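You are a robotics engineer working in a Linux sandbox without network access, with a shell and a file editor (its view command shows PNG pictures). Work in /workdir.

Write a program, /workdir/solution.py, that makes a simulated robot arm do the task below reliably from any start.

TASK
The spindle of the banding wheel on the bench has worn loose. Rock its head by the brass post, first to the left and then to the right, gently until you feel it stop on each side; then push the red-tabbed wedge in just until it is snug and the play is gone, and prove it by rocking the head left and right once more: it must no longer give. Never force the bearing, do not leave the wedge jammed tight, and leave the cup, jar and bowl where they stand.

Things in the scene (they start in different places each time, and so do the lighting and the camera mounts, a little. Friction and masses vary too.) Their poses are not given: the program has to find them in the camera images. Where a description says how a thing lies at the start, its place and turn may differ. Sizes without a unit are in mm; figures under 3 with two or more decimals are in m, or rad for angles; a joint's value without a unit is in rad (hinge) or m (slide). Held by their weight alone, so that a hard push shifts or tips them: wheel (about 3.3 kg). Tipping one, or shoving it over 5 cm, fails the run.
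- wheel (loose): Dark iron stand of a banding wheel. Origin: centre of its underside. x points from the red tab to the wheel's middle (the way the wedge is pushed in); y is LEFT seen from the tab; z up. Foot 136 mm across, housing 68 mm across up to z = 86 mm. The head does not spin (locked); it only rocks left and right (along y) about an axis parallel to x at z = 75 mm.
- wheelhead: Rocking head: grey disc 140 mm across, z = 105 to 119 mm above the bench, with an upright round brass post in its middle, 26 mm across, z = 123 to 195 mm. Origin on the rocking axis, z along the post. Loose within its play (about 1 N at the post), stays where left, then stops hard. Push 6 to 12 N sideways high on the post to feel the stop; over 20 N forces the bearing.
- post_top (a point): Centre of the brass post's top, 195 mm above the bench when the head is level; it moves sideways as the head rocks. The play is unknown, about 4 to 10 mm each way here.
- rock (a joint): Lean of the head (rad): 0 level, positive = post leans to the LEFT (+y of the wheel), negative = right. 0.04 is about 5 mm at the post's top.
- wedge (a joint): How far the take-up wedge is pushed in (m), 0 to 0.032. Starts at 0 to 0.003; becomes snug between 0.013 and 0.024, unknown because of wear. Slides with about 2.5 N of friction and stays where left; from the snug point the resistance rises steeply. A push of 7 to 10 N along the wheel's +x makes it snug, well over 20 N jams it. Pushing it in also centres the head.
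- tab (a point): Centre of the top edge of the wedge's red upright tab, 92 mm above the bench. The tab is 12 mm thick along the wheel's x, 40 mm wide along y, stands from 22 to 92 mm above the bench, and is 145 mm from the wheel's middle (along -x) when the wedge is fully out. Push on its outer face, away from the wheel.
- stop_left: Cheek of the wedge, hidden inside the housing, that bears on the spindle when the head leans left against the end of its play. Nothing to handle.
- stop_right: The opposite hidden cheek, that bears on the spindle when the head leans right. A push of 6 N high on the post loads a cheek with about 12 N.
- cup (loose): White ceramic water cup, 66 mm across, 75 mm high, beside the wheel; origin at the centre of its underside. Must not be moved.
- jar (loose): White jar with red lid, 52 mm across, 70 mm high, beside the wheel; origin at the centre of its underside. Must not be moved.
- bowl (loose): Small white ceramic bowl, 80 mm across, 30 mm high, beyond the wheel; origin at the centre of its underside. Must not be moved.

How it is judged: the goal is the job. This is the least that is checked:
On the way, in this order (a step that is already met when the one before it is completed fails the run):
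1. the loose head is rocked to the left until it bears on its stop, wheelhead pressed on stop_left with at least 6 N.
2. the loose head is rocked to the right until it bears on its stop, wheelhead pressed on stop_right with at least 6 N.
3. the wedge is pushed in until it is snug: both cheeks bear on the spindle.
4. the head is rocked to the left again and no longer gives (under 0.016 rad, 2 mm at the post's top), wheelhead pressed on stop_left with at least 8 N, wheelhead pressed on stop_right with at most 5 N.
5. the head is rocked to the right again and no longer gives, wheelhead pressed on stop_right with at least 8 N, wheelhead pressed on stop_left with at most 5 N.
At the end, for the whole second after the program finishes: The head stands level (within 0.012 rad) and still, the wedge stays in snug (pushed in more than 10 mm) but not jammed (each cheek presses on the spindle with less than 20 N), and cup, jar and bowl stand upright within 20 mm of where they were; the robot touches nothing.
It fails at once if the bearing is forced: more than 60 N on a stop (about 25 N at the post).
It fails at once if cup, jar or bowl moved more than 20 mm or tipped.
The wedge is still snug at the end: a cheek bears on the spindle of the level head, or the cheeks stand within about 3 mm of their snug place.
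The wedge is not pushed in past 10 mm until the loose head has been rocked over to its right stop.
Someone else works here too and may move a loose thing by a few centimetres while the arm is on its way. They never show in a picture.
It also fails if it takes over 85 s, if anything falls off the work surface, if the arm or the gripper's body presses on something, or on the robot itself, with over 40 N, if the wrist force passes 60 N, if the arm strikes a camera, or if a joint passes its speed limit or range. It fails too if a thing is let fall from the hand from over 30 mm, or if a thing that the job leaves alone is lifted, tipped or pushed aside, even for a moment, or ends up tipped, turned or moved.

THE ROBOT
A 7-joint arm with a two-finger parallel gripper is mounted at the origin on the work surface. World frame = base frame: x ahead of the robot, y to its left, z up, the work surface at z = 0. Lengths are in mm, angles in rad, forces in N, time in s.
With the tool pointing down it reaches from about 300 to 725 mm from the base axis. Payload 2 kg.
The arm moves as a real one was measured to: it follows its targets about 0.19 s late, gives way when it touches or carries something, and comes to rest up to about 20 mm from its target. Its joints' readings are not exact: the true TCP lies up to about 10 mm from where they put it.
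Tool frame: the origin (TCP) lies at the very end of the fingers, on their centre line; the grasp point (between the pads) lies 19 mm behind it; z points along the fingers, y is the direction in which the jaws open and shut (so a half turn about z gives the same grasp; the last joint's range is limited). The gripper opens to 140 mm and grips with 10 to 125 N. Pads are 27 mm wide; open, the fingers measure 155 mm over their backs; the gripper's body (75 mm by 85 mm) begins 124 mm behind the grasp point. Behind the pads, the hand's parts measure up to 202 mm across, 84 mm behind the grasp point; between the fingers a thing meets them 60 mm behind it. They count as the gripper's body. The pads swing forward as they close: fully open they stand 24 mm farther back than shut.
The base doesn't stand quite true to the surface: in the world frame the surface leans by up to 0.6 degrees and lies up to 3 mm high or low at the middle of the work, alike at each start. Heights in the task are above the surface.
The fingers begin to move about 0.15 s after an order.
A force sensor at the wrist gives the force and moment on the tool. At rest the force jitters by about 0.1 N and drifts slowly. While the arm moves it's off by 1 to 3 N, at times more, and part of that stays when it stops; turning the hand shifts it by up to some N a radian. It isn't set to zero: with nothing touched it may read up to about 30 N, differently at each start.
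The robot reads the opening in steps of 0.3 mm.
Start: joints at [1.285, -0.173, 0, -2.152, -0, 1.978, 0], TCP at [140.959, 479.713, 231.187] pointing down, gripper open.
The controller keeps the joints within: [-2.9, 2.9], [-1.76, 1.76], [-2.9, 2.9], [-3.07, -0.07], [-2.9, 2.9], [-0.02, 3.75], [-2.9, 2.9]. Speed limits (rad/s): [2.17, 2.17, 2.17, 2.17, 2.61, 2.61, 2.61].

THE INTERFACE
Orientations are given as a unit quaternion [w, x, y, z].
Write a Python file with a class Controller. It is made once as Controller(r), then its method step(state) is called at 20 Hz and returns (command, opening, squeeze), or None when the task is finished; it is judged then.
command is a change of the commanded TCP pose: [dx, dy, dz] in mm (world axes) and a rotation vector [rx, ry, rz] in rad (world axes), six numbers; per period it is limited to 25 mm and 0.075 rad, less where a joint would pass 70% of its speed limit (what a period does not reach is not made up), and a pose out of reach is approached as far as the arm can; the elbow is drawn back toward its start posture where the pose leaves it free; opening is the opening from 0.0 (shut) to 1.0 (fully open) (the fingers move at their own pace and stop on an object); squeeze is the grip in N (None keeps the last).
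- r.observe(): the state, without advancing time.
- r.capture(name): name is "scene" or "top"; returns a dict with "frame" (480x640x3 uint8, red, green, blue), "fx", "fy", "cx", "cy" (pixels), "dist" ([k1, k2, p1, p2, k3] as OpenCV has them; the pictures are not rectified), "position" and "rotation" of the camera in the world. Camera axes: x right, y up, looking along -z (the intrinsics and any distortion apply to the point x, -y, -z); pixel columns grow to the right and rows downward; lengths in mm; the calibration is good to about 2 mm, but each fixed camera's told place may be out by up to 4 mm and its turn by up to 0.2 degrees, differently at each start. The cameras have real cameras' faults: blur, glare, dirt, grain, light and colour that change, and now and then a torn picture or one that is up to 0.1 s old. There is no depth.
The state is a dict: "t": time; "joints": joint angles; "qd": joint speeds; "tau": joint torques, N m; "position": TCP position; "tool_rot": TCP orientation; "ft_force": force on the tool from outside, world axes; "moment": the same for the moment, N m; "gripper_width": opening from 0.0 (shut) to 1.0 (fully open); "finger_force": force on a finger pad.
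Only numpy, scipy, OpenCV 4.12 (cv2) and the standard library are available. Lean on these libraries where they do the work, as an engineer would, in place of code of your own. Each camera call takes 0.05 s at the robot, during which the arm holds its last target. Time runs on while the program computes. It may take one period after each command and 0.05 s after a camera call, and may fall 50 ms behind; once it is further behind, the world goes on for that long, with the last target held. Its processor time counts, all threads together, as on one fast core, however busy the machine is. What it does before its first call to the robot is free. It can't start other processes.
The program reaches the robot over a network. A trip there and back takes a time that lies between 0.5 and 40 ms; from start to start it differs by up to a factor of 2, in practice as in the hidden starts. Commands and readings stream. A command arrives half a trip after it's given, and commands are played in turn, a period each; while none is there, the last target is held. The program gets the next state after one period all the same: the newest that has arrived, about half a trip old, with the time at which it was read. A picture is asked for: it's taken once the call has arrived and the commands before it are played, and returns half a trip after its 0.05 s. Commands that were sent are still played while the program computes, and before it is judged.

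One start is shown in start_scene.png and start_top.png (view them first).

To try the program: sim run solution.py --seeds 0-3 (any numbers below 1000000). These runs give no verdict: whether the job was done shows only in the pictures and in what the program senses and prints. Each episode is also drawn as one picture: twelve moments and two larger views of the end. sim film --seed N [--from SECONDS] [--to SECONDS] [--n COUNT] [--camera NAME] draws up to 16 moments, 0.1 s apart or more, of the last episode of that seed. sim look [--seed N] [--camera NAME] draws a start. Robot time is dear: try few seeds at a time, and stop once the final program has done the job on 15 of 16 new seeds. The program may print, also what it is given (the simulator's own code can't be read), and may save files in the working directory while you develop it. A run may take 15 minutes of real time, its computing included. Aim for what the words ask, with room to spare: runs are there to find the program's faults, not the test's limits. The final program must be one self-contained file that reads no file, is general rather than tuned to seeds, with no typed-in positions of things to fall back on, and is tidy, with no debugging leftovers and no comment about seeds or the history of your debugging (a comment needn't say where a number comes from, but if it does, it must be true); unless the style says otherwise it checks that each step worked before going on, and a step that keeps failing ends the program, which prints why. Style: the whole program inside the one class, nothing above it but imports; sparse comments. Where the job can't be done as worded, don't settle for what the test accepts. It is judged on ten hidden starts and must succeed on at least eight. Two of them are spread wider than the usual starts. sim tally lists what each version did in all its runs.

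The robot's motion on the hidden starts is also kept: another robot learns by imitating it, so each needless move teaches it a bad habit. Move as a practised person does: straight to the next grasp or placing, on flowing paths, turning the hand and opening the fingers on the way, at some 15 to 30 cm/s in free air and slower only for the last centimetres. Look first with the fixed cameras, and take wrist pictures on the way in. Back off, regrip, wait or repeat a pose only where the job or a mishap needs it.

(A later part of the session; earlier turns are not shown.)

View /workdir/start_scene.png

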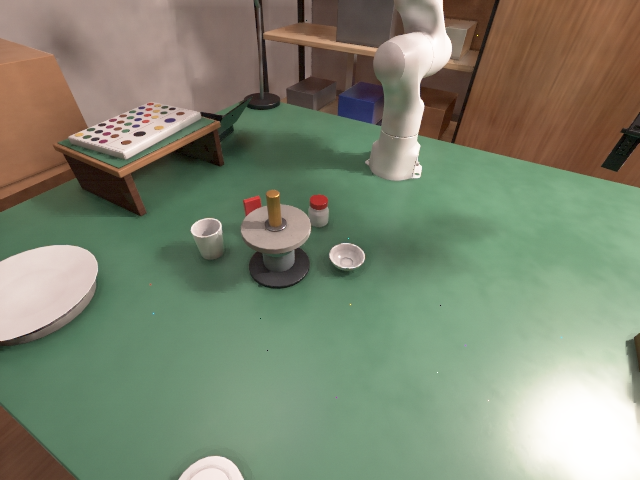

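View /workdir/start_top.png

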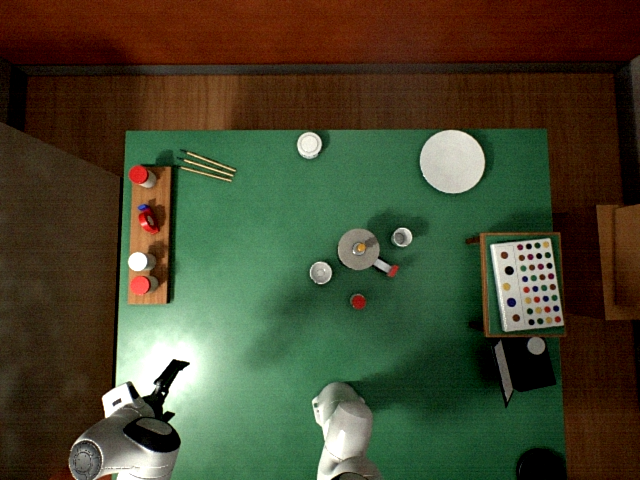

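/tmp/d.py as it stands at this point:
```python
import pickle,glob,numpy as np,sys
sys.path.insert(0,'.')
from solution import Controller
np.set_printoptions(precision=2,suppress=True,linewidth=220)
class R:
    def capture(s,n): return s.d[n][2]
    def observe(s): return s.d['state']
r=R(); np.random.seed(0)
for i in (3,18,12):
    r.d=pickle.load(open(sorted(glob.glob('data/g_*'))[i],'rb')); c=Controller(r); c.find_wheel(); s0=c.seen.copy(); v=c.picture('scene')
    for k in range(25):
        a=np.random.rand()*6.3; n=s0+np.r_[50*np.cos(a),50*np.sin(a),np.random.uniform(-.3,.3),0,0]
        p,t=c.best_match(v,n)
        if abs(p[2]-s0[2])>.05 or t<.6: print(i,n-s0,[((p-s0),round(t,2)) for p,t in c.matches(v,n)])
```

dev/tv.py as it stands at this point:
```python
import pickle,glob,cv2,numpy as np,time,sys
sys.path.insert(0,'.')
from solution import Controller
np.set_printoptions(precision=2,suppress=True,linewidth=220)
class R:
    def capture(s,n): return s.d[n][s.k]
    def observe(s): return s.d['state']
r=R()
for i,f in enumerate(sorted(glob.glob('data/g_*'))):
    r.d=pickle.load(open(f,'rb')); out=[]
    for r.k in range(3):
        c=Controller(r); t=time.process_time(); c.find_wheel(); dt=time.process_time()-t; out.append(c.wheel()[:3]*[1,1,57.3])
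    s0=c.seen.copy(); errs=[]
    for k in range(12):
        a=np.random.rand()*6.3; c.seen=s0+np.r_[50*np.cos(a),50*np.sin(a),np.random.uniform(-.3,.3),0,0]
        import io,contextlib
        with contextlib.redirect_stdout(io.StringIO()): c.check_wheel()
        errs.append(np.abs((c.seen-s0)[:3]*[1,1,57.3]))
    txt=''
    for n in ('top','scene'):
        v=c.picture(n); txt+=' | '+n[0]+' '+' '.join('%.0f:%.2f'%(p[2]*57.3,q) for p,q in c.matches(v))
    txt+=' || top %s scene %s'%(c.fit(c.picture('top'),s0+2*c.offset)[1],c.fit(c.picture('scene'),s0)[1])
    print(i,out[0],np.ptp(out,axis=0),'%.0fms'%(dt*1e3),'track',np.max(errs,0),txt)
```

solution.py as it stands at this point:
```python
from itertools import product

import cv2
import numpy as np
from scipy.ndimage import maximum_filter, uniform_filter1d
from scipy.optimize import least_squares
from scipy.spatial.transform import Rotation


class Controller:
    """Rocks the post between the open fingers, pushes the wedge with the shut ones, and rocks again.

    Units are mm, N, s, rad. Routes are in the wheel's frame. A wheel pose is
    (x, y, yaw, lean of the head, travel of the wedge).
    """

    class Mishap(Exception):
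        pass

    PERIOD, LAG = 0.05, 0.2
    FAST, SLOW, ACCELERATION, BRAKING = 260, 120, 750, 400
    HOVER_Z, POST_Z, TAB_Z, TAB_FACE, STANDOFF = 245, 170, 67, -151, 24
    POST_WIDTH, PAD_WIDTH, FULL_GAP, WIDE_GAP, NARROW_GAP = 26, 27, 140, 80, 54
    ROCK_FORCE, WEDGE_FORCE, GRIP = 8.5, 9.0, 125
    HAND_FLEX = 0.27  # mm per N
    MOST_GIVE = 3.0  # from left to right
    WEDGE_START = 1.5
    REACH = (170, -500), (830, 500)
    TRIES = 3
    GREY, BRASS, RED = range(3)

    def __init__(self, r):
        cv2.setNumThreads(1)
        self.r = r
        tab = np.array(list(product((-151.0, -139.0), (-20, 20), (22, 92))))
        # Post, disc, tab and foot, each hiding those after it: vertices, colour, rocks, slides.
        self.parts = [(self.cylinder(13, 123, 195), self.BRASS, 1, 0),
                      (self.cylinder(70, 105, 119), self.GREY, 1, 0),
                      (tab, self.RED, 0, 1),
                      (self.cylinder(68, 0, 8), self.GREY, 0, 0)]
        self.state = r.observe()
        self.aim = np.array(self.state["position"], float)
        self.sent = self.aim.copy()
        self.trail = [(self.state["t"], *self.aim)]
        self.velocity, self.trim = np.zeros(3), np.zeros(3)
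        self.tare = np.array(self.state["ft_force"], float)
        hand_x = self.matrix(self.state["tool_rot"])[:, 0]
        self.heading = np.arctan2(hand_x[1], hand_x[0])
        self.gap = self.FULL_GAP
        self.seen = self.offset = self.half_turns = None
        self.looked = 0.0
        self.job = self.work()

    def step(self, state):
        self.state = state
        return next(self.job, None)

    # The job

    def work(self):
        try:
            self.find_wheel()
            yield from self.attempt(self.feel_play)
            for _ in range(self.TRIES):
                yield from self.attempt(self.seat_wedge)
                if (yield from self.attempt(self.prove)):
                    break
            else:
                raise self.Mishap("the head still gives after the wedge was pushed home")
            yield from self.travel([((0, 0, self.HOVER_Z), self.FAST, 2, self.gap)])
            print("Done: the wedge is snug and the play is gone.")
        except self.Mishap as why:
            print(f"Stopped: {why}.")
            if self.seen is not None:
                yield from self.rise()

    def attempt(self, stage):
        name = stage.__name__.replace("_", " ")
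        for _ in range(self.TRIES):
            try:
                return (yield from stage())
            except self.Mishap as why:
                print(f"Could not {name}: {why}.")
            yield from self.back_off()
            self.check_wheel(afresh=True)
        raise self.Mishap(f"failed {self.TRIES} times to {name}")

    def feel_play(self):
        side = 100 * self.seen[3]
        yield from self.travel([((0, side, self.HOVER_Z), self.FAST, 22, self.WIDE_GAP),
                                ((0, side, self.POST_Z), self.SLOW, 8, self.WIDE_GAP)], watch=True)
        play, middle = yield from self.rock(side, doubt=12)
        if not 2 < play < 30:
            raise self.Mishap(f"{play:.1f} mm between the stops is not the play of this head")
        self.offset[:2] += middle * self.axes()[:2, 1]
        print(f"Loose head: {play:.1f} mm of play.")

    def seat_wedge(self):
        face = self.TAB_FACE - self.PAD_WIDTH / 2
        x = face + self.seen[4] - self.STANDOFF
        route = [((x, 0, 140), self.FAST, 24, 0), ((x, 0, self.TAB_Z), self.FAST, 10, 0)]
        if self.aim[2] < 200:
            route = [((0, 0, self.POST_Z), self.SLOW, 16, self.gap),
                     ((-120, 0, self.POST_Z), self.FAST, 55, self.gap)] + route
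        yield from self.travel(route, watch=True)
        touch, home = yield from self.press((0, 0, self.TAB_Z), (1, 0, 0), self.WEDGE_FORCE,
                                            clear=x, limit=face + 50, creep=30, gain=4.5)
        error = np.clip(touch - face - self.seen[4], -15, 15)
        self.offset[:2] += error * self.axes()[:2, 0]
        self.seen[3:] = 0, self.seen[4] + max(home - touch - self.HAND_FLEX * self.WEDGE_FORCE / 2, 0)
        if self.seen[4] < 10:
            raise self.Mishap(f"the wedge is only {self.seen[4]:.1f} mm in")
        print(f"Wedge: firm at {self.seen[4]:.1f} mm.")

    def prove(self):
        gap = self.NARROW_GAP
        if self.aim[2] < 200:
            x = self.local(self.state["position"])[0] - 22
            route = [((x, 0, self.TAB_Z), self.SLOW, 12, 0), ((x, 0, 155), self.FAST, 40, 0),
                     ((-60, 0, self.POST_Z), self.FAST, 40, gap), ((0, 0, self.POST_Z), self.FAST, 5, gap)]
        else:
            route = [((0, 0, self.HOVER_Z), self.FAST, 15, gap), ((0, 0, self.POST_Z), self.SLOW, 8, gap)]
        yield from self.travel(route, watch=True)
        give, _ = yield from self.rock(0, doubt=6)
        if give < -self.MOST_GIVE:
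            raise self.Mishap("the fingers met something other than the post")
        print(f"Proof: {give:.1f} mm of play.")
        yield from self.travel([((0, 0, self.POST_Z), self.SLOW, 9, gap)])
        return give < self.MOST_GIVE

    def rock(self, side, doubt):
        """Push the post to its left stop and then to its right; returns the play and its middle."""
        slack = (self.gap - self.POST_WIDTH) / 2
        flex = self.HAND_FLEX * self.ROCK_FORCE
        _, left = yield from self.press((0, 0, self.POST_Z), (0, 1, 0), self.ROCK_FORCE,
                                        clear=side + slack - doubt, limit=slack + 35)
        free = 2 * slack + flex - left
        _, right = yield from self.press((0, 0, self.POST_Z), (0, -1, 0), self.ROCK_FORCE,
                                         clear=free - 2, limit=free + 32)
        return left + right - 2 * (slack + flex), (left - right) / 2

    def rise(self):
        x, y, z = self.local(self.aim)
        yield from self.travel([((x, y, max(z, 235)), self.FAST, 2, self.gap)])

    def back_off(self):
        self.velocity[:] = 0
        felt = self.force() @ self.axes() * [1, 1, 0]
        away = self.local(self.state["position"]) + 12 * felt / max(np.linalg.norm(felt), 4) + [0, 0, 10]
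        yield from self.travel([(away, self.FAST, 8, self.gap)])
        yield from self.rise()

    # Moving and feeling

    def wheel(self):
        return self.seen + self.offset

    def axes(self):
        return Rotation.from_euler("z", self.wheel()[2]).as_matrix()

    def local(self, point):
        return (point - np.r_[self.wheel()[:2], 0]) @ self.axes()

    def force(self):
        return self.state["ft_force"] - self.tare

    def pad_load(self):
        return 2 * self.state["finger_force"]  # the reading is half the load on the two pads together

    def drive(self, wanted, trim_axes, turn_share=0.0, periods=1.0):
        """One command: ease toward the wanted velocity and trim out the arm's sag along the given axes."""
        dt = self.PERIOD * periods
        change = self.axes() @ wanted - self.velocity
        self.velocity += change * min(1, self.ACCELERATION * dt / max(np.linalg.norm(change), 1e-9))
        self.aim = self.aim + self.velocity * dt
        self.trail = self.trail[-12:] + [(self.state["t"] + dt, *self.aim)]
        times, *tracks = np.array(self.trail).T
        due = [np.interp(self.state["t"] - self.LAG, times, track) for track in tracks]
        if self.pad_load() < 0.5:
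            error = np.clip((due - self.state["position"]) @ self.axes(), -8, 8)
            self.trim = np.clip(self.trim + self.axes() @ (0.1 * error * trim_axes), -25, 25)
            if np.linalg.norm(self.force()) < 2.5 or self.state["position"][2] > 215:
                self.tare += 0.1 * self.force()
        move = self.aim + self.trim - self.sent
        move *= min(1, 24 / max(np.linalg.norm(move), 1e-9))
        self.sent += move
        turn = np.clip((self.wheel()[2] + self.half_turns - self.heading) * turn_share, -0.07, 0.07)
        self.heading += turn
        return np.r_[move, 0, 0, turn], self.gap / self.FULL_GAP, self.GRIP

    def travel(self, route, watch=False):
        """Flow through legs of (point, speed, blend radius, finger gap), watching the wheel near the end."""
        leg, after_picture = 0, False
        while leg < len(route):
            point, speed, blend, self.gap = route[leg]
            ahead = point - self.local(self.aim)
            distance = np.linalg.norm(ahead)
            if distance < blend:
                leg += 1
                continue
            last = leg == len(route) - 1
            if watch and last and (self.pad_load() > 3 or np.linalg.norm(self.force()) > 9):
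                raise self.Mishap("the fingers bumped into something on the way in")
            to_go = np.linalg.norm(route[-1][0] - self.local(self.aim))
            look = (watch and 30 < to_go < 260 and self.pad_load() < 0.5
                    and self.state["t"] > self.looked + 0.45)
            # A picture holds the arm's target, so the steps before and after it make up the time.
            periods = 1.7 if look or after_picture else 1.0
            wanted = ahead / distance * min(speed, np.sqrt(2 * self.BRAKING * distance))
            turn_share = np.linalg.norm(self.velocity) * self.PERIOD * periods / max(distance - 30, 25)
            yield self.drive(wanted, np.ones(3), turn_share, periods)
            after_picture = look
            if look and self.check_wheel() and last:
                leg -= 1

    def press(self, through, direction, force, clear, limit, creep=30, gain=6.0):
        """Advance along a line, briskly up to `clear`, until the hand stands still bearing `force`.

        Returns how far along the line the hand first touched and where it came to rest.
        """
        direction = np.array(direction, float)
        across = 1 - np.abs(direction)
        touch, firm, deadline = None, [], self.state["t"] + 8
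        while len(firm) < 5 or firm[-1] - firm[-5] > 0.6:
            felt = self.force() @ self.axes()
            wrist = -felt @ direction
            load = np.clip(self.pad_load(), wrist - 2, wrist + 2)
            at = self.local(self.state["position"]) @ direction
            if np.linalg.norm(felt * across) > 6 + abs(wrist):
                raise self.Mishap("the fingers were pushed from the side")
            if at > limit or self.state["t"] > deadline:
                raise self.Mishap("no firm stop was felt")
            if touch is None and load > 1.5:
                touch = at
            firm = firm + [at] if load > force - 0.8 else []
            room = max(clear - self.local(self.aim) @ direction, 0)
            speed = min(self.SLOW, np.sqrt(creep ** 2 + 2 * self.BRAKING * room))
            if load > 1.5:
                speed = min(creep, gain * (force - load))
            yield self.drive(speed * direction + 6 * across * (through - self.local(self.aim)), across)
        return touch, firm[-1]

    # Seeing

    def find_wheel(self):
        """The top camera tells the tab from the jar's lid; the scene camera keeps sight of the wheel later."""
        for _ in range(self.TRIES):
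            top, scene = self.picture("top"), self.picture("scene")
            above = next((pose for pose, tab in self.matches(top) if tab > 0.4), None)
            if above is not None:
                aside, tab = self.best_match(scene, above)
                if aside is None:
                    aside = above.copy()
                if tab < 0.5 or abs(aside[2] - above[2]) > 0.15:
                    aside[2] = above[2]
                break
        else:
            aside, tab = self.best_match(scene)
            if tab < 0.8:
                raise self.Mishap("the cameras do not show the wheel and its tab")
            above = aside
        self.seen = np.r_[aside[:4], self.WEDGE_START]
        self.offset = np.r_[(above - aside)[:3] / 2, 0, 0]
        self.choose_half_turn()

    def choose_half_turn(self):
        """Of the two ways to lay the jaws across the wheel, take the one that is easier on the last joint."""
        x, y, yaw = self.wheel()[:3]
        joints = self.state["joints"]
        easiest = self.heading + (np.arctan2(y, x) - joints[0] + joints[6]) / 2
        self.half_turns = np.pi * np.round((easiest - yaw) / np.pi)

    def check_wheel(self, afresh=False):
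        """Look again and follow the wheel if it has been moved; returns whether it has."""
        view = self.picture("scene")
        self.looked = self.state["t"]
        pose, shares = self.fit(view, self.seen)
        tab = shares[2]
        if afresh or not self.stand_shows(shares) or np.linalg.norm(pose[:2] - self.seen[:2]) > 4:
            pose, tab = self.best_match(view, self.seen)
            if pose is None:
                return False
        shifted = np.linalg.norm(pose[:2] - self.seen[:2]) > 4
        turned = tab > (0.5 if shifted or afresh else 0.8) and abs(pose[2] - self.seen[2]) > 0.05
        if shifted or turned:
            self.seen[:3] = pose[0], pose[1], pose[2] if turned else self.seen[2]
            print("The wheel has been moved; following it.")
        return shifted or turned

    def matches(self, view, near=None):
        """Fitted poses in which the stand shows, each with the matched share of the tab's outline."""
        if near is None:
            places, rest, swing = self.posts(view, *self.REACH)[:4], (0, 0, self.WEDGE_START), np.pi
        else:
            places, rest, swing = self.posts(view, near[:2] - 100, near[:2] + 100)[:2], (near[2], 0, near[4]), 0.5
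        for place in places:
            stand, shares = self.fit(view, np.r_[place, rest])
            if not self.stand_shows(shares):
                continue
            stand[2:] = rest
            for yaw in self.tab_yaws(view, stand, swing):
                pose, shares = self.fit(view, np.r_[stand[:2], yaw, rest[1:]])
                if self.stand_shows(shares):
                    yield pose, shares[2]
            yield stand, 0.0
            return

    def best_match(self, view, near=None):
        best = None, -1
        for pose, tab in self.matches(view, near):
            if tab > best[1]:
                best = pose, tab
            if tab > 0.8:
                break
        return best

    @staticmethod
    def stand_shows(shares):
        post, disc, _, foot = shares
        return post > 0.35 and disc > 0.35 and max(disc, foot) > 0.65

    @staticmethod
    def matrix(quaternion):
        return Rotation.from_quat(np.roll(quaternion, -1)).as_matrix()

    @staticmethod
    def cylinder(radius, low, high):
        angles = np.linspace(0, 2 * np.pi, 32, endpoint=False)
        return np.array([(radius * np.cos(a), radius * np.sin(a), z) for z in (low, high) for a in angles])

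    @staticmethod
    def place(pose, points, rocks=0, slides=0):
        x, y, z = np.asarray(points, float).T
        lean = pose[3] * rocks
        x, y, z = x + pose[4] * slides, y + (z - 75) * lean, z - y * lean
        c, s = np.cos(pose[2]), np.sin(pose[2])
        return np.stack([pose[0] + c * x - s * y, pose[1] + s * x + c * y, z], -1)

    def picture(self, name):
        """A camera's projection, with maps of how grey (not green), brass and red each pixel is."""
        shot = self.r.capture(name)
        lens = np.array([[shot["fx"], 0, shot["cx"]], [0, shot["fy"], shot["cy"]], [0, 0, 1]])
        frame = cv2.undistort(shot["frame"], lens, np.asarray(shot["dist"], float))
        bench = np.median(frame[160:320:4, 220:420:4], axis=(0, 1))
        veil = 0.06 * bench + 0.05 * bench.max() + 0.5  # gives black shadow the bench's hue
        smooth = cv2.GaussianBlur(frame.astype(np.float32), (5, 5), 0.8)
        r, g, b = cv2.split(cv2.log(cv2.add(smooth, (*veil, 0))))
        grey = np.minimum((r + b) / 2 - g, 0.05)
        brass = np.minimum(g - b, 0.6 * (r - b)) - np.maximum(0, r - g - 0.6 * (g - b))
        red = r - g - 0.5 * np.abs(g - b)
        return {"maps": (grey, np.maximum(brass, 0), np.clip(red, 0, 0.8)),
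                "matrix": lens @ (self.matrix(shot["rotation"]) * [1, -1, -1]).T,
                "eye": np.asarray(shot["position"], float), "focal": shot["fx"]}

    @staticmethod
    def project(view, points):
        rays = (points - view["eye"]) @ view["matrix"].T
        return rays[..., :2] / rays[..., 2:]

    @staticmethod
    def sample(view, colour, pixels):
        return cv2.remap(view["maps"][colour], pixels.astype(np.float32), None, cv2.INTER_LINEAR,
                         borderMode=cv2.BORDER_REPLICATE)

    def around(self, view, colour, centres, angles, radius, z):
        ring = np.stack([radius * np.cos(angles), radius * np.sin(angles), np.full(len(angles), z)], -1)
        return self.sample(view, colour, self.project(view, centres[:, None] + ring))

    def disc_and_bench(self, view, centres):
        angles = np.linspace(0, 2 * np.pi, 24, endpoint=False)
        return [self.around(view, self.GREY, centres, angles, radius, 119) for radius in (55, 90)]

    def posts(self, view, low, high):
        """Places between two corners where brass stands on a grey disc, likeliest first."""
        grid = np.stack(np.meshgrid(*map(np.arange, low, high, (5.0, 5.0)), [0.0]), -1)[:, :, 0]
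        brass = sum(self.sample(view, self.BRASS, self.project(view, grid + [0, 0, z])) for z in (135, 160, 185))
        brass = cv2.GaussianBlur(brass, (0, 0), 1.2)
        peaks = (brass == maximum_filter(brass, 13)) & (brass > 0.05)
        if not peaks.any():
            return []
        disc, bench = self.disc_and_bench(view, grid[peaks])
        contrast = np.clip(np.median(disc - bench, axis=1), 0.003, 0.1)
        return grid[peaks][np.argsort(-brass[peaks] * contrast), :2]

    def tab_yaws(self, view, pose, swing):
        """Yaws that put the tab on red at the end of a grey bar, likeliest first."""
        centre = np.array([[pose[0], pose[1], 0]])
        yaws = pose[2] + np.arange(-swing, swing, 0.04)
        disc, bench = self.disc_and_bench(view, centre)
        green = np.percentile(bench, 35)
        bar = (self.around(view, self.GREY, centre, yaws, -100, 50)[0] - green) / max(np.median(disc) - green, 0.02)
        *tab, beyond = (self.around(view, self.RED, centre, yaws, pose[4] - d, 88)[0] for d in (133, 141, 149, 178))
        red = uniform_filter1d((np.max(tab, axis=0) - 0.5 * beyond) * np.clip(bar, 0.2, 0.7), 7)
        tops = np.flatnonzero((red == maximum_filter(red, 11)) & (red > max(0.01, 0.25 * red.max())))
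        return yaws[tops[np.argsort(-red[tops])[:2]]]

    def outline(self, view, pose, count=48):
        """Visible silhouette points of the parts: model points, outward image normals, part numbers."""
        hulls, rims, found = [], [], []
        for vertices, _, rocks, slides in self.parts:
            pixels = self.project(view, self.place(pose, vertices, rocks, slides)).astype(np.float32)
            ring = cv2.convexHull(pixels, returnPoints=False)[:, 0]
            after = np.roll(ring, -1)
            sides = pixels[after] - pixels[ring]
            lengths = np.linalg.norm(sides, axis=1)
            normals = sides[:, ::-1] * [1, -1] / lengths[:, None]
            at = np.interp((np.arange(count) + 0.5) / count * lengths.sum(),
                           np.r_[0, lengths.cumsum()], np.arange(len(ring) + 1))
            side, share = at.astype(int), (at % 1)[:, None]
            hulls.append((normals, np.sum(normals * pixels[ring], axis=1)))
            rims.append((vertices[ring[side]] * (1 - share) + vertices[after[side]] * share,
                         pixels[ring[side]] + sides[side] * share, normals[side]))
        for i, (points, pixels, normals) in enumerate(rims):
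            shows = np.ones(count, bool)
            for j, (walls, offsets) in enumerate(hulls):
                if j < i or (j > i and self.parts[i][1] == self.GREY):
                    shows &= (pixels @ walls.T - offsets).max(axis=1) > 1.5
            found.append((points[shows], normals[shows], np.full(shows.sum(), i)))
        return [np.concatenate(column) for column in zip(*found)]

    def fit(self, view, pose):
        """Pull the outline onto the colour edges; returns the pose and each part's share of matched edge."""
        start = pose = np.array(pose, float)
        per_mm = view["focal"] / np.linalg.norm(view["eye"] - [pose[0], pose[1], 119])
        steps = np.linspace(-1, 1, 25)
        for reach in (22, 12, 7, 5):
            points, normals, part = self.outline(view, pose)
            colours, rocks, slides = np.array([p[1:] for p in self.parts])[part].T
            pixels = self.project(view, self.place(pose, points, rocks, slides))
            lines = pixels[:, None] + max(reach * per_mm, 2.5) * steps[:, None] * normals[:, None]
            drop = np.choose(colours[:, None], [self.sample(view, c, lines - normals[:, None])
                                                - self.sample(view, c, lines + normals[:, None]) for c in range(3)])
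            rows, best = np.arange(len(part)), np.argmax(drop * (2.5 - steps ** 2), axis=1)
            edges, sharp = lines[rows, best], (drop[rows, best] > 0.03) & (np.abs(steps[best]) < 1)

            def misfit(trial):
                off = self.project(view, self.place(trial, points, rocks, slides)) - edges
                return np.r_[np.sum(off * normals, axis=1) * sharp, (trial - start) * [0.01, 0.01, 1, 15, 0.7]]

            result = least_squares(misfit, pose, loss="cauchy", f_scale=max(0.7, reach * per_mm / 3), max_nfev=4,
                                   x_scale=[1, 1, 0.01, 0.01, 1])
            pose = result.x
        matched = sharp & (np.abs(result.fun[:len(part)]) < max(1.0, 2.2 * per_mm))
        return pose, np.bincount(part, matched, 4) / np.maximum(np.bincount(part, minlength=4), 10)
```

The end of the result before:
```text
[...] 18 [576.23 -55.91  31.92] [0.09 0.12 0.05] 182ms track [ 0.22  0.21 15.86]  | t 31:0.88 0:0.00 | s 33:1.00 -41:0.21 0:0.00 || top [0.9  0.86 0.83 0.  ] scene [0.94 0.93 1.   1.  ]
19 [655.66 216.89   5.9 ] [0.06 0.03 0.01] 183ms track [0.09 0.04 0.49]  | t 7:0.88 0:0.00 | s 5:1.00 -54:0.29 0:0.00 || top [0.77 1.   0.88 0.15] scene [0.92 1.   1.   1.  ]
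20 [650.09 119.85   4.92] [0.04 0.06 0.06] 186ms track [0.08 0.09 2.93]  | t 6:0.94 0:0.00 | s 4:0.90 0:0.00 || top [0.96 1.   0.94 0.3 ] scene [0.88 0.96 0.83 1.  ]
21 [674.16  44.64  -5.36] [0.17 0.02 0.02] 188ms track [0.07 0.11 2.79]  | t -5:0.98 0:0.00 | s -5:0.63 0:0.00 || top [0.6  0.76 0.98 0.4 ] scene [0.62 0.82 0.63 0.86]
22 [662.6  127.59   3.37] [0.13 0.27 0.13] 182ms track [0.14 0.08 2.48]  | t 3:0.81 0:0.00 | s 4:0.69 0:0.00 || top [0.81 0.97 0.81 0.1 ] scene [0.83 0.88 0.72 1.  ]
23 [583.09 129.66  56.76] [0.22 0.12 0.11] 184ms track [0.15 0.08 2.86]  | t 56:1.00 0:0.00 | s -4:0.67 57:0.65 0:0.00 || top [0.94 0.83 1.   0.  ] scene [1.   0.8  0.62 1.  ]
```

```bash
cd /workdir; python3 - <<'E'
s=open('solution.py').read()
s=s.replace('''        return yaws[tops[np.argsort(-red[tops])[:2]]]
''','''        behind_post = np.abs(np.angle(np.exp(1j * yaws) / complex(*(view["eye"][:2] - pose[:2])))) < 0.02
        return np.r_[yaws[tops[np.argsort(-red[tops])[:2]]], yaws[behind_post]]
''')
s=s.replace('"""Yaws that put the tab on red at the end of a grey bar, likeliest first."""','"""Yaws that put the tab on red at the end of a grey bar, likeliest first, then the one that hides it."""')
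open('solution.py','w').write(s)
E
cat > /tmp/d.py <<'E'
import pickle,glob,numpy as np,sys
sys.path.insert(0,'.')
from solution import Controller
from multiprocessing import Pool
np.set_printoptions(precision=2,suppress=True,linewidth=220)
class R:
    def capture(s,n): return s.d[n][s.k]
    def observe(s): return s.d['state']
def one(i):
    r=R(); np.random.seed(i); r.k=0; bad=0
    r.d=pickle.load(open(sorted(glob.glob('data/g_*'))[i],'rb')); c=Controller(r); c.find_wheel(); s0=c.seen.copy()
    for r.k in range(3):
      v=c.picture('scene')
      for k in range(15):
        a=np.random.rand()*6.3; d=np.random.uniform(10,60); n=s0+np.r_[d*np.cos(a),d*np.sin(a),np.random.uniform(-.3,.3),0,0]
        p,t=c.best_match(v,n)
        if p is None or np.abs(p-s0)[:2].max()>2 or abs(p[2]-s0[2])>.05 or t<.5:
            bad+=1; pl=c.posts(v,n[:2]-100,n[:2]+100)[:2]
            print(i,r.k,n-s0,None if p is None else p-s0,round(t,2),(pl-s0[:2]).ravel(),c.fit(v,np.r_[pl[0],n[2],0,1.5])[1])
    return bad
print(sum(Pool(4).map(one,range(24))),'of',24*45)
E
python3 /tmp/d.py
```

```text
17 0 [-24.04   2.3   -0.12   0.     0.  ] None -1 [ 10.96   2.3   55.96 -77.7 ] [0.56 0.43 0.   0.4 ]
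17 1 [  6.4  -26.91  -0.17   0.     0.  ] None -1 [ 11.4    3.09  56.4  -76.91] [0.5  0.33 0.   0.37]
21 0 [ 31.94 -35.76   0.28   0.     0.  ] None -1 [-13.06 -10.76] [0.48 0.46 0.03 0.34]
9 0 [-49.03 -24.71   0.1    0.     0.  ] None -1 [-9.03 -4.71] [0.71 0.58 0.19 0.31]
9 2 [-14.18  -0.13   0.17   0.     0.  ] None -1 [  -9.18   -5.13   80.82 -100.13] [0.81 0.64 0.13 0.56]
18 0 [13.46 40.69  0.12  0.    0.  ] [ 0.09  0.14 -0.03 -0.    0.31] 0.2 [ -6.54  -4.31 -26.54 120.69] [0.94 1.   1.   1.  ]
18 0 [-10.59  22.31  -0.12   0.     0.  ] [-0.02  0.11 -0.03 -0.    0.4 ] 0.2 [  4.41   2.31  49.41 -77.69] [0.94 0.96 0.28 1.  ]
18 0 [-9.49 -4.76  0.12  0.    0.  ] [-0.05  0.11 -0.02 -0.    0.27] 0.2 [  0.51   0.24  50.51 -74.76] [0.94 0.97 1.   1.  ]
18 1 [-10.7   58.91  -0.16   0.     0.  ] [ 0.05  0.24 -0.04 -0.    0.28] 0.42 [ -0.7   -1.09  84.3  153.91] [0.94 0.93 1.   1.  ]
18 1 [ 39.59 -30.09   0.08   0.     0.  ] [ 0.08  0.02 -0.01  0.    0.32] 0.3 [ -0.41  -0.09  49.59 -75.09] [0.94 0.97 1.   1.  ]
18 2 [  2.61 -36.96  -0.13   0.     0.  ] [ 0.38  0.01 -0.27  0.    0.69] 0.24 [ -2.39  -1.96  47.61 -76.96] [0.92 0.96 0.33 1.  ]
18 2 [ 7.22 -7.74 -0.12  0.    0.  ] [ 0.34 -0.01 -0.26  0.    1.18] 0.29 [  2.22   2.26  47.22 -77.74] [0.94 0.92 0.22 1.  ]
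22 1 [-20.33 -48.36  -0.22   0.     0.  ] None -1 [-5.33 -3.36] [0.52 0.57 0.23 0.28]
13 of 1080
```

```bash
cd /workdir; python3 - <<'E'
s=open('solution.py').read()
a=s.index("            def misfit"); b=s.index("        matched = sharp")
s=s[:a]+'''            def misfit(change):
                off = self.project(view, self.place(pose + change, points, rocks, slides)) - edges
                strain = (pose + change - start) * [0.01, 0.01, 1, 15, 0.7]
                return np.r_[np.sum(off * normals, axis=1) * sharp, strain]

            result = least_squares(misfit, np.zeros(5), loss=loss, f_scale=max(0.7, reach * per_mm / 4), max_nfev=4,
                                   x_scale=reach * np.array([0.7, 0.7, 0.006, 0.003, 0.3]))
            pose = pose + result.x
'''+s[b:]
s=s.replace("for reach in (22, 12, 7, 5):",'for reach, loss in (22, "soft_l1"), (12, "soft_l1"), (7, "cauchy"), (5, "cauchy"):')
open('solution.py','w').write(s)
E
python3 /tmp/d.py; python3 dev/tv.py | cut -c1-250
```

```text
0 of 1080
0 [551.92  74.73  75.08] [0.21 0.11 0.04] 222ms track [0.14 0.13 0.99]  | t 74:0.98 -161:0.00 0:0.00 | s 76:0.79 17:0.79 17:0.84 0:0.00 || top [1.   1.   0.98 0.  ] scene [0.88 0.8  0.77 1.  ]
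1 [581.65   1.56  -8.35] [0.21 0.2  0.02] 189ms track [0.08 0.11 1.28]  | t -8:0.98 129:0.00 0:0.00 | s -8:0.74 39:0.00 0:0.00 || top [0.81 0.97 1.   0.  ] scene [0.96 0.79 0.74 0.94]
2 [657.72 -53.67  19.56] [0.16 0.03 0.09] 190ms track [0.2  0.13 2.24]  | t 19:1.00 126:0.00 0:0.00 | s 20:0.82 29:0.26 0:0.00 || top [0.75 0.86 1.   0.9 ] scene [0.83 0.83 0.82 1.  ]
3 [564.45 102.13  32.1 ] [0.12 0.21 0.11] 182ms track [0.07 0.08 0.65]  | t 32:1.00 -149:0.00 0:0.00 | s 32:1.00 32:1.00 0:0.00 || top [1.   0.83 1.   0.  ] scene [0.92 1.   1.   1.  ]
4 [589.27 -49.22   4.99] [0.06 0.36 0.97] 184ms track [0.19 0.13 2.61]  | t 5:0.90 132:0.00 0:0.00 | s 5:0.76 66:0.00 0:0.00 || top [0.88 0.79 0.85 0.5 ] scene [0.92 0.88 0.76 0.91]
5 [685.74  -9.41  23.29] [0.26 0.23 0.18] 185ms track [0.15 0.09 2.09]  | t 23:0.94 124:0.00 0:0.00 | s 24:0.97 35:0.19 0:0.00 || top [0.6  0.96 0.98 0.75] scene [0.88 1.   1.   0.93]
6 [659.76 232.33  24.13] [0.11 0.12 0.05] 182ms track [0.08 0.06 0.13]  | t 24:0.96 -154:0.00 0:0.00 | s 24:1.00 -41:0.44 13:0.23 0:0.00 || top [0.75 0.89 0.94 0.69] scene [0.96 1.   1.   1.  ]
Traceback (most recent call last):
  File "/workdir/dev/tv.py", line 12, in <module>
    c=Controller(r); t=time.process_time(); c.find_wheel(); dt=time.process_time()-t; out.append(c.wheel()[:3]*[1,1,57.3])
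                                            ~~~~~~~~~~~~^^
  File "/workdir/solution.py", line 260, in find_wheel
    raise self.Mishap("the cameras do not show the wheel and its tab")
solution.Controller.Mishap: the cameras do not show the wheel and its tab
```

```bash
cd /workdir; cat > /tmp/e.py <<'E'
import pickle,glob,numpy as np,sys,cv2
sys.path.insert(0,'.')
from solution import Controller
np.set_printoptions(precision=2,suppress=True,linewidth=220)
class R:
    def capture(s,n): return s.d[n][s.k]
    def observe(s): return s.d['state']
r=R(); r.d=pickle.load(open(sorted(glob.glob('data/g_*'))[7],'rb')); c=Controller(r); T=[]
for r.k in range(3):
    v=c.picture('top'); print(np.median(r.capture('top')['frame'][160:320:4, 220:420:4], axis=(0, 1)))
    for pl in c.posts(v,*c.REACH)[:2]: print(pl,*c.fit(v,np.r_[pl,0,0,1.5]))
    print([(p,round(t,2)) for p,t in c.matches(v)])
    T.append(np.hstack([cv2.resize(np.clip(x[180:270,240:350]*s+o,0,255).astype(np.uint8),None,fx=4,fy=4) for x,s,o in zip(v['maps'],(200,250,250),(200,30,30))]))
cv2.imwrite('/tmp/z.png',np.vstack(T))
E
python3 /tmp/e.py
```

View /tmp/z.png

```text
[ 5. 30. 12.]
[635. 180.] [637.91 184.76  -0.28  -0.09   1.5 ] [0.98 0.83 0.   0.  ]
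[ 510. -465.] [ 507.54 -478.69   -0.01    0.24    1.25] [0.5  0.28 0.12 0.19]
[(array([636.6 , 177.63,   1.41,   0.01,   0.76]), np.float64(0.6)), (array([636.64, 177.84,   1.41,   0.01,   0.39]), np.float64(0.6)), (array([634.12, 181.32,  -2.57,   0.05,   1.5 ]), np.float64(0.0)), (array([637.91, 184.76,   0.  ,   0.  ,   1.5 ]), 0.0)]
[ 5. 30. 12.]
[635. 180.] [638.62 185.07  -0.4   -0.1    1.5 ] [1.   0.86 0.   0.  ]
[800. 370.] [816.38 354.69   0.67   0.17   1.5 ] [0.9  0.3  0.   0.36]
[(array([633.93, 181.53,  -2.65,   0.05,   1.5 ]), np.float64(0.0)), (array([638.62, 185.07,   0.  ,   0.  ,   1.5 ]), 0.0)]
[ 8. 32. 15.]
[635. 180.] [638.75 184.93  -0.43  -0.1    1.5 ] [1.  0.9 0.  0. ]
[ 580. -475.] [ 578.72 -482.86   -0.02   -0.02    1.5 ] [0.6  0.27 0.08 0.24]
[(array([635.61, 178.78,   1.41,   0.  ,   0.99]), np.float64(0.56)), (array([633.66, 182.44,  -2.53,   0.07,   1.5 ]), np.float64(0.0)), (array([638.75, 184.93,   0.  ,   0.  ,   1.5 ]), 0.0)]
```

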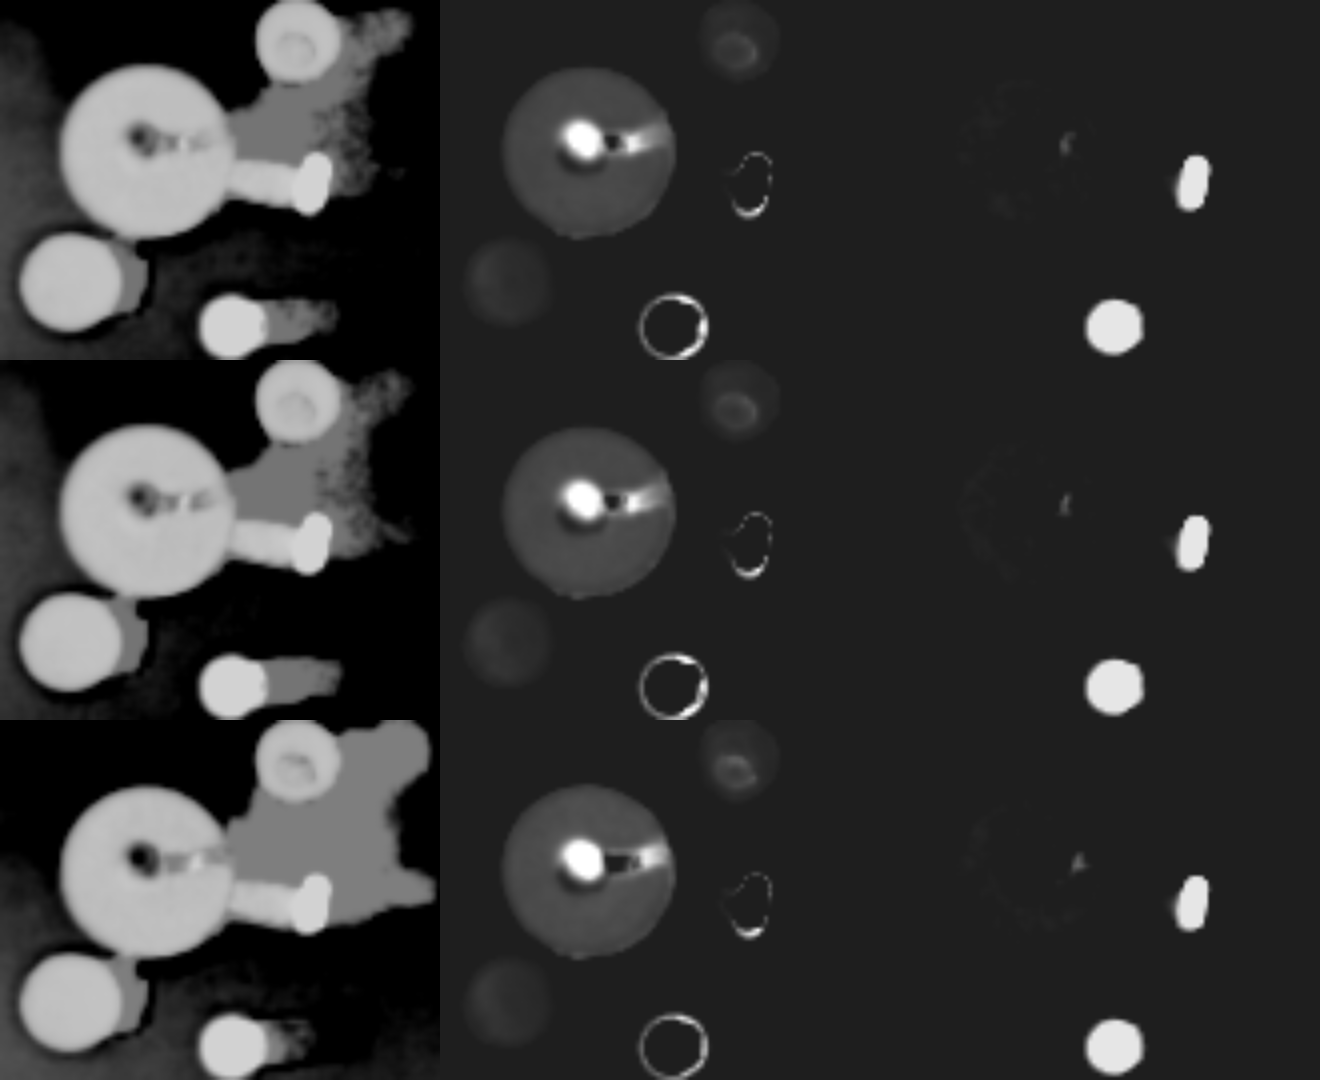

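```bash
cd /workdir; python3 - <<'E'
s=open('solution.py').read()
a=s.index("        veil = "); b=s.index("        brass = np.minimum(g - b")
s=s[:a]+'''        smooth = cv2.GaussianBlur(frame.astype(np.float32), (5, 5), 0.8)
        veil = 0.1 * bench + 0.04 * bench.max() + 0.5  # gives black shadow the bench's hue
        r, g, b = cv2.split(cv2.log(cv2.add(smooth, (*veil, 0))))
        grey = np.minimum((r + b) / 2 - g, 0.05)
        r, g, b = cv2.split(cv2.log(smooth + float(0.1 * bench.max() + 6)))
'''+s[b:]
open('solution.py','w').write(s)
E
cat > dev/stress.py <<'E'
import pickle,glob,numpy as np,sys,cv2
sys.path.insert(0,'.')
from solution import Controller
from multiprocessing import Pool
np.set_printoptions(precision=2,suppress=True,linewidth=220)
class R:
    mode=None
    def observe(s): return s.d['state']
    def capture(s,n):
        x=dict(s.d[n][np.random.randint(3)]); f=x['frame'].astype(np.float32); m=s.mode
        if m and n==s.cam:
            u=s.u[n]+s.j
            blob=np.exp(-((np.arange(640)-u[0])**2+(np.arange(480)[:,None]-u[1])**2)/2/25**2)[...,None]
            if m=='dark': f=f*0.45-4+np.random.randn(480,640,3)*2
            if m=='bright': f=f*1.4
            if m=='noise': f=f+np.random.randn(480,640,3)*12
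            if m=='blur': f=cv2.GaussianBlur(f,(0,0),1.5)
            if m=='warm': f=f*[1.15,1,.82]
            if m=='cold': f=f*[.85,1,1.18]
            if m=='dirt': f=f*(1-.7*blob)+.7*blob*np.array([70,65,55])
            if m=='glare': f=f+blob*110
        x['frame']=np.clip(f,0,255).astype(np.uint8); return x
def one(i):
    r=R(); np.random.seed(i); out=[]
    r.d=pickle.load(open(sorted(glob.glob('data/g_*'))[i],'rb')); c=Controller(r); c.find_wheel(); w=c.wheel()
    r.u={n:c.project(c.picture(n),c.place(w,[(-60,0,110)]))[0] for n in ('top','scene')}
    for r.cam in ('top','scene'):
      for r.mode in (None,'dark','bright','noise','blur','warm','cold','dirt','glare'):
        r.j=np.random.randn(2)*15; c=Controller(r)
        try: c.find_wheel()
        except c.Mishap: out.append((i,r.cam,r.mode,'lost')); continue
        e=(c.wheel()-w)[:3]
        if np.linalg.norm(e[:2])>8 or abs(np.angle(np.exp(1j*e[2])))>.07: out.append((i,r.cam,r.mode,e))
        elif r.cam=='scene':
            import io,contextlib
            with contextlib.redirect_stdout(io.StringIO()):
                for k in range(3): c.check_wheel()
            e=(c.wheel()-w)[:3]
            if np.linalg.norm(e[:2])>8 or abs(np.angle(np.exp(1j*e[2])))>.07: out.append((i,r.cam,r.mode,'track',e))
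    return out
o=sum(Pool(4).map(one,range(24)),[]); print(*o,sep='\n'); print(len(o),'of',24*18)
E
python3 dev/stress.py; python3 /tmp/d.py
```

```text
(9, 'top', 'glare', array([ 0.12,  0.18, -1.06]))
1 of 432
0 of 1080
```

```bash
cd /workdir; cat > dev/fault.txt <<'E'

Logged = Controller
class Controller(Logged):
    blind=False; shorted=False
    def shift(s,dx,dy,da):
        s.seen[:2]+=s.axes()[:2,:2]@[dx,dy]; s.seen[2]+=da
    def find_wheel(s):
        Logged.find_wheel(s)
        if MODE=='late': s.shift(25,-30,0.2); s.blind=True
        if MODE=='blindy': s.shift(0,38,0); s.blind=True
        if MODE=='blindx': s.shift(40,0,0); s.blind=True
    def check_wheel(s,afresh=False):
        if afresh or (MODE=='late' and np.linalg.norm(s.local(s.aim)[:2])<15): s.blind=False
        if s.blind: s.looked=s.state['t']-.3; return False
        return Logged.check_wheel(s,afresh=afresh)
    def seat_wedge(s):
        if MODE=='under' and not s.shorted:
            s.shorted=True
            def press(through,d,*a,**k):
                del s.press
                touch=None
                while True:
                    at=s.local(s.state['position'])[0]
                    if touch is None and s.pad_load()>1.5: touch=at
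                    if touch is not None and at>touch+6: break
                    yield s.drive(np.array([20.,0,0])+6*np.array([0,1,1])*(through-s.local(s.aim)),np.array([0,1,1]))
                for i in range(10): yield s.drive(np.zeros(3),np.zeros(3))
                return touch, touch+10.5
            s.press=press
        if MODE=='tab' and not s.shorted:
            s.shorted=True; s.shift(32,0,0); s.blind=True
        return (yield from Logged.seat_wedge(s))
E
cat > dev/f.sh <<'E'
(cat solution.py dev/wrap.txt; echo "MODE='$1'"; cat dev/fault.txt) > dev/f_$1.py; echo "=== $1"; sim run dev/f_$1.py --seeds $2
E
sh dev/f.sh late 13; sh dev/f.sh blindy 14; sh dev/f.sh blindx 15; sh dev/f.sh under 5; sh dev/f.sh tab 16
```

```text
=== late
seed 13: ran (22.53 s, 0.08 s of it while the program computed)
  peaks (forces smoothed over 0.04 s; joint_speed as a share of its limit): {'wrist_N': 9.37, 'joint_speed': 0.55}
  printed:
      wheel [668.78, 217.58, 0.38, -0.01, 1.5] off [5.7, 2.16, 0.01]
    The wheel has been moved; following it.
      moved t 2.66 [-12.   4. 244.] [-34.37  18.87  -0.2    0.     0.  ]
      P01 t 3.7-5.8 touch 20.5 rest 22.7 peak 8.0 end 8.0 wrist 7.9 [ -1.   22.7 168.7]
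      P0-1 t 5.8-8.8 touch 45.7 rest 48.1 peak 8.1 end 8.0 wrist 8.4 [ -6.  -48.1 169.1]
    Loose head: 12.1 mm of play.
      P10 t 10.7-14.2 touch -160.4 rest -143.5 peak 8.5 end 8.5 wrist 8.5 [-143.5   -3.5   66.4]
    Wedge: firm at 17.2 mm.
      P01 t 16.0-18.0 touch 15.0 rest 16.8 peak 8.1 end 8.1 wrist 8.3 [  2.1  16.8 168.7]
      P0-1 t 18.0-20.2 touch 14.2 rest 15.9 peak 8.2 end 8.1 wrist 8.4 [  1.6 -15.9 170.6]
    Proof: 0.1 mm of play.
    Done: the wedge is snug and the play is gone.
      final offset [12.8, -8.7]
      end view: change [0.008, -0.097, -0.002, -0.01, 4.876] [0.85 1.   0.86 1.  ]
seed 13 drawn, picture: /workdir/pics/film_43_13.png
1 run
=== blindy
seed 14: ran (23.82 s)
  peaks (forces smoothed over 0.04 s; joint_speed as a share of its limit): {'wrist_N': 17.85, 'joint_speed': 0.46}
  printed:
      wheel [685.25, -91.44, 0.65, -0.0, 1.5] off [1.1, -0.82, -0.0]
    Could not feel play: the fingers were pushed from the side.
    The wheel has been moved; following it.
      moved t 4.17 [ 12.  46. 209.] [ 23.22 -29.77   0.     0.     0.  ]
      P01 t 5.2-7.5 touch 24.9 rest 27.2 peak 8.1 end 8.1 wrist 8.1 [  4.1  27.2 168.8]
      P0-1 t 7.5-10.2 touch 43.6 rest 45.3 peak 8.2 end 8.1 wrist 8.3 [  0.2 -45.4 166.2]
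    Loose head: 13.9 mm of play.
      P10 t 12.1-15.8 touch -167.1 rest -146.0 peak 8.5 end 8.5 wrist 8.9 [-146.    -1.3   66.7]
    Wedge: firm at 21.4 mm.
      P01 t 17.6-19.4 touch 14.4 rest 16.2 peak 8.0 end 8.1 wrist 8.2 [  8.2  16.2 166.9]
      P0-1 t 19.4-21.4 touch 15.0 rest 16.2 peak 8.1 end 8.2 wrist 8.0 [ -4.6 -16.3 170. ]
    Proof: -0.1 mm of play.
    Done: the wedge is snug and the play is gone.
      final offset [3.3, -10.5]
      end view: change [-1.073, -0.455, 0.009, -0.017, 3.158] [0.9  0.86 1.   0.75]
seed 14 drawn, picture: /workdir/pics/film_44_14.png
1 run
=== blindx
seed 15: ran (25.35 s)
  peaks (forces smoothed over 0.04 s; joint_speed as a share of its limit): {'wrist_N': 9.54, 'joint_speed': 0.53}
  printed:
      wheel [643.74, 217.07, 0.33, 0.01, 1.5] off [3.68, 4.0, 0.01]
    Could not feel play: no firm stop was felt.
    The wheel has been moved; following it.
      moved t 5.08 [ 40.  66. 207.] [-37.95 -12.84   0.     0.     0.  ]
      P01 t 6.2-8.5 touch 21.6 rest 24.4 peak 7.9 end 8.0 wrist 8.4 [ -6.2  24.4 166.7]
      P0-1 t 8.5-11.5 touch 31.2 rest 50.8 peak 8.1 end 8.0 wrist 8.2 [ -3.8 -50.8 170.9]
    Loose head: 16.6 mm of play.
      P10 t 13.4-17.1 touch -162.4 rest -139.2 peak 8.5 end 8.5 wrist 8.3 [-139.2   -1.4   66.5]
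    Wedge: firm at 23.5 mm.
      P01 t 18.8-20.9 touch 14.9 rest 16.8 peak 8.0 end 8.1 wrist 8.1 [  3.9  16.9 169. ]
      P0-1 t 20.9-23.0 touch 14.5 rest 16.0 peak 8.2 end 8.1 wrist 7.9 [  3.5 -16.  169.3]
    Proof: 0.3 mm of play.
    Done: the wedge is snug and the play is gone.
      final offset [8.6, -8.3]
      end view: change [0.222, -0.365, -0.004, -0.01, 4.132] [0.77 1.   0.89 1.  ]
seed 15 drawn, picture: /workdir/pics/film_45_15.png
1 run
=== under
seed 5: ran (34.21 s, 0.06 s of it while the program computed)
  peaks (forces smoothed over 0.04 s; joint_speed as a share of its limit): {'wrist_N': 9.16, 'joint_speed': 0.51}
  printed:
      wheel [685.49, -9.31, 0.4, 0.0, 1.5] off [1.59, -0.13, -0.01]
      P01 t 3.8-6.0 touch 26.8 rest 28.8 peak 8.0 end 8.1 wrist 7.9 [  4.1  28.8 169.1]
      P0-1 t 6.0-9.0 touch 42.3 rest 44.6 peak 8.1 end 7.9 wrist 8.1 [ -1.9 -44.6 168.6]
    Loose head: 14.8 mm of play.
    Wedge: firm at 10.8 mm.
      P01 t 16.1-18.3 touch 17.1 rest 19.3 peak 8.1 end 8.1 wrist 8.2 [  6.   19.3 167.6]
      P0-1 t 18.3-20.6 touch 17.4 rest 19.5 peak 8.2 end 8.1 wrist 7.8 [ -2.3 -19.5 171.4]
    Proof: 6.2 mm of play.
      P10 t 22.3-25.7 touch -150.1 rest -141.6 peak 8.5 end 8.5 wrist 8.2 [-141.6   -2.7   66.6]
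    Wedge: firm at 18.1 mm.
      P01 t 27.6-29.7 touch 14.6 rest 16.5 peak 8.0 end 8.0 wrist 7.9 [  5.9  16.5 167.2]
      P0-1 t 29.7-31.8 touch 15.0 rest 16.2 peak 8.1 end 8.1 wrist 7.6 [ -1.9 -16.2 171.5]
    Proof: 0.2 mm of play.
    Done: the wedge is snug and the play is gone.
      final offset [9.3, -5.4]
      end view: change [0.355, -0.04, -0.002, -0.011, 9.403] [0.9  0.96 0.9  0.93]
seed 5 drawn, picture: /workdir/pics/film_46_5.png
1 run
=== tab
seed 16: ran (23.77 s)
  peaks (forces smoothed over 0.04 s; joint_speed as a share of its limit): {'wrist_N': 29.99, 'joint_speed': 0.36}
  printed:
      wheel [598.87, 11.39, 0.87, 0.01, 1.5] off [0.15, -3.89, -0.0]
      P01 t 3.5-5.7 touch 26.7 rest 28.6 peak 8.1 end 8.2 wrist 8.1 [  4.5  28.7 169.8]
      P0-1 t 5.7-8.4 touch 40.9 rest 42.5 peak 8.2 end 8.0 wrist 8.3 [ -1.  -42.5 166.2]
    Loose head: 12.5 mm of play.
    Could not seat wedge: the fingers were pushed from the side.
    The wheel has been moved; following it.
      moved t 11.28 [-159.   21.  220.] [-21.11 -24.7    0.     0.     0.  ]
      P10 t 12.4-15.8 touch -161.2 rest -144.9 peak 8.6 end 8.6 wrist 8.4 [-144.9   -1.2   67.6]
    Wedge: firm at 16.6 mm.
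      P01 t 17.6-19.3 touch 14.2 rest 16.2 peak 8.0 end 8.1 wrist 7.6 [  6.9  16.2 169.1]
      P0-1 t 19.3-21.4 touch 14.9 rest 16.3 peak 8.2 end 8.1 wrist 8.3 [ -2.1 -16.3 169.7]
    Proof: -0.1 mm of play.
    Done: the wedge is snug and the play is gone.
      final offset [6.6, -7.0]
      end view: change [-0.079, 0.001, -0.0, -0.017, 9.629] [0.88 0.81 1.   1.  ]
seed 16 drawn, picture: /workdir/pics/film_47_16.png
1 run
```

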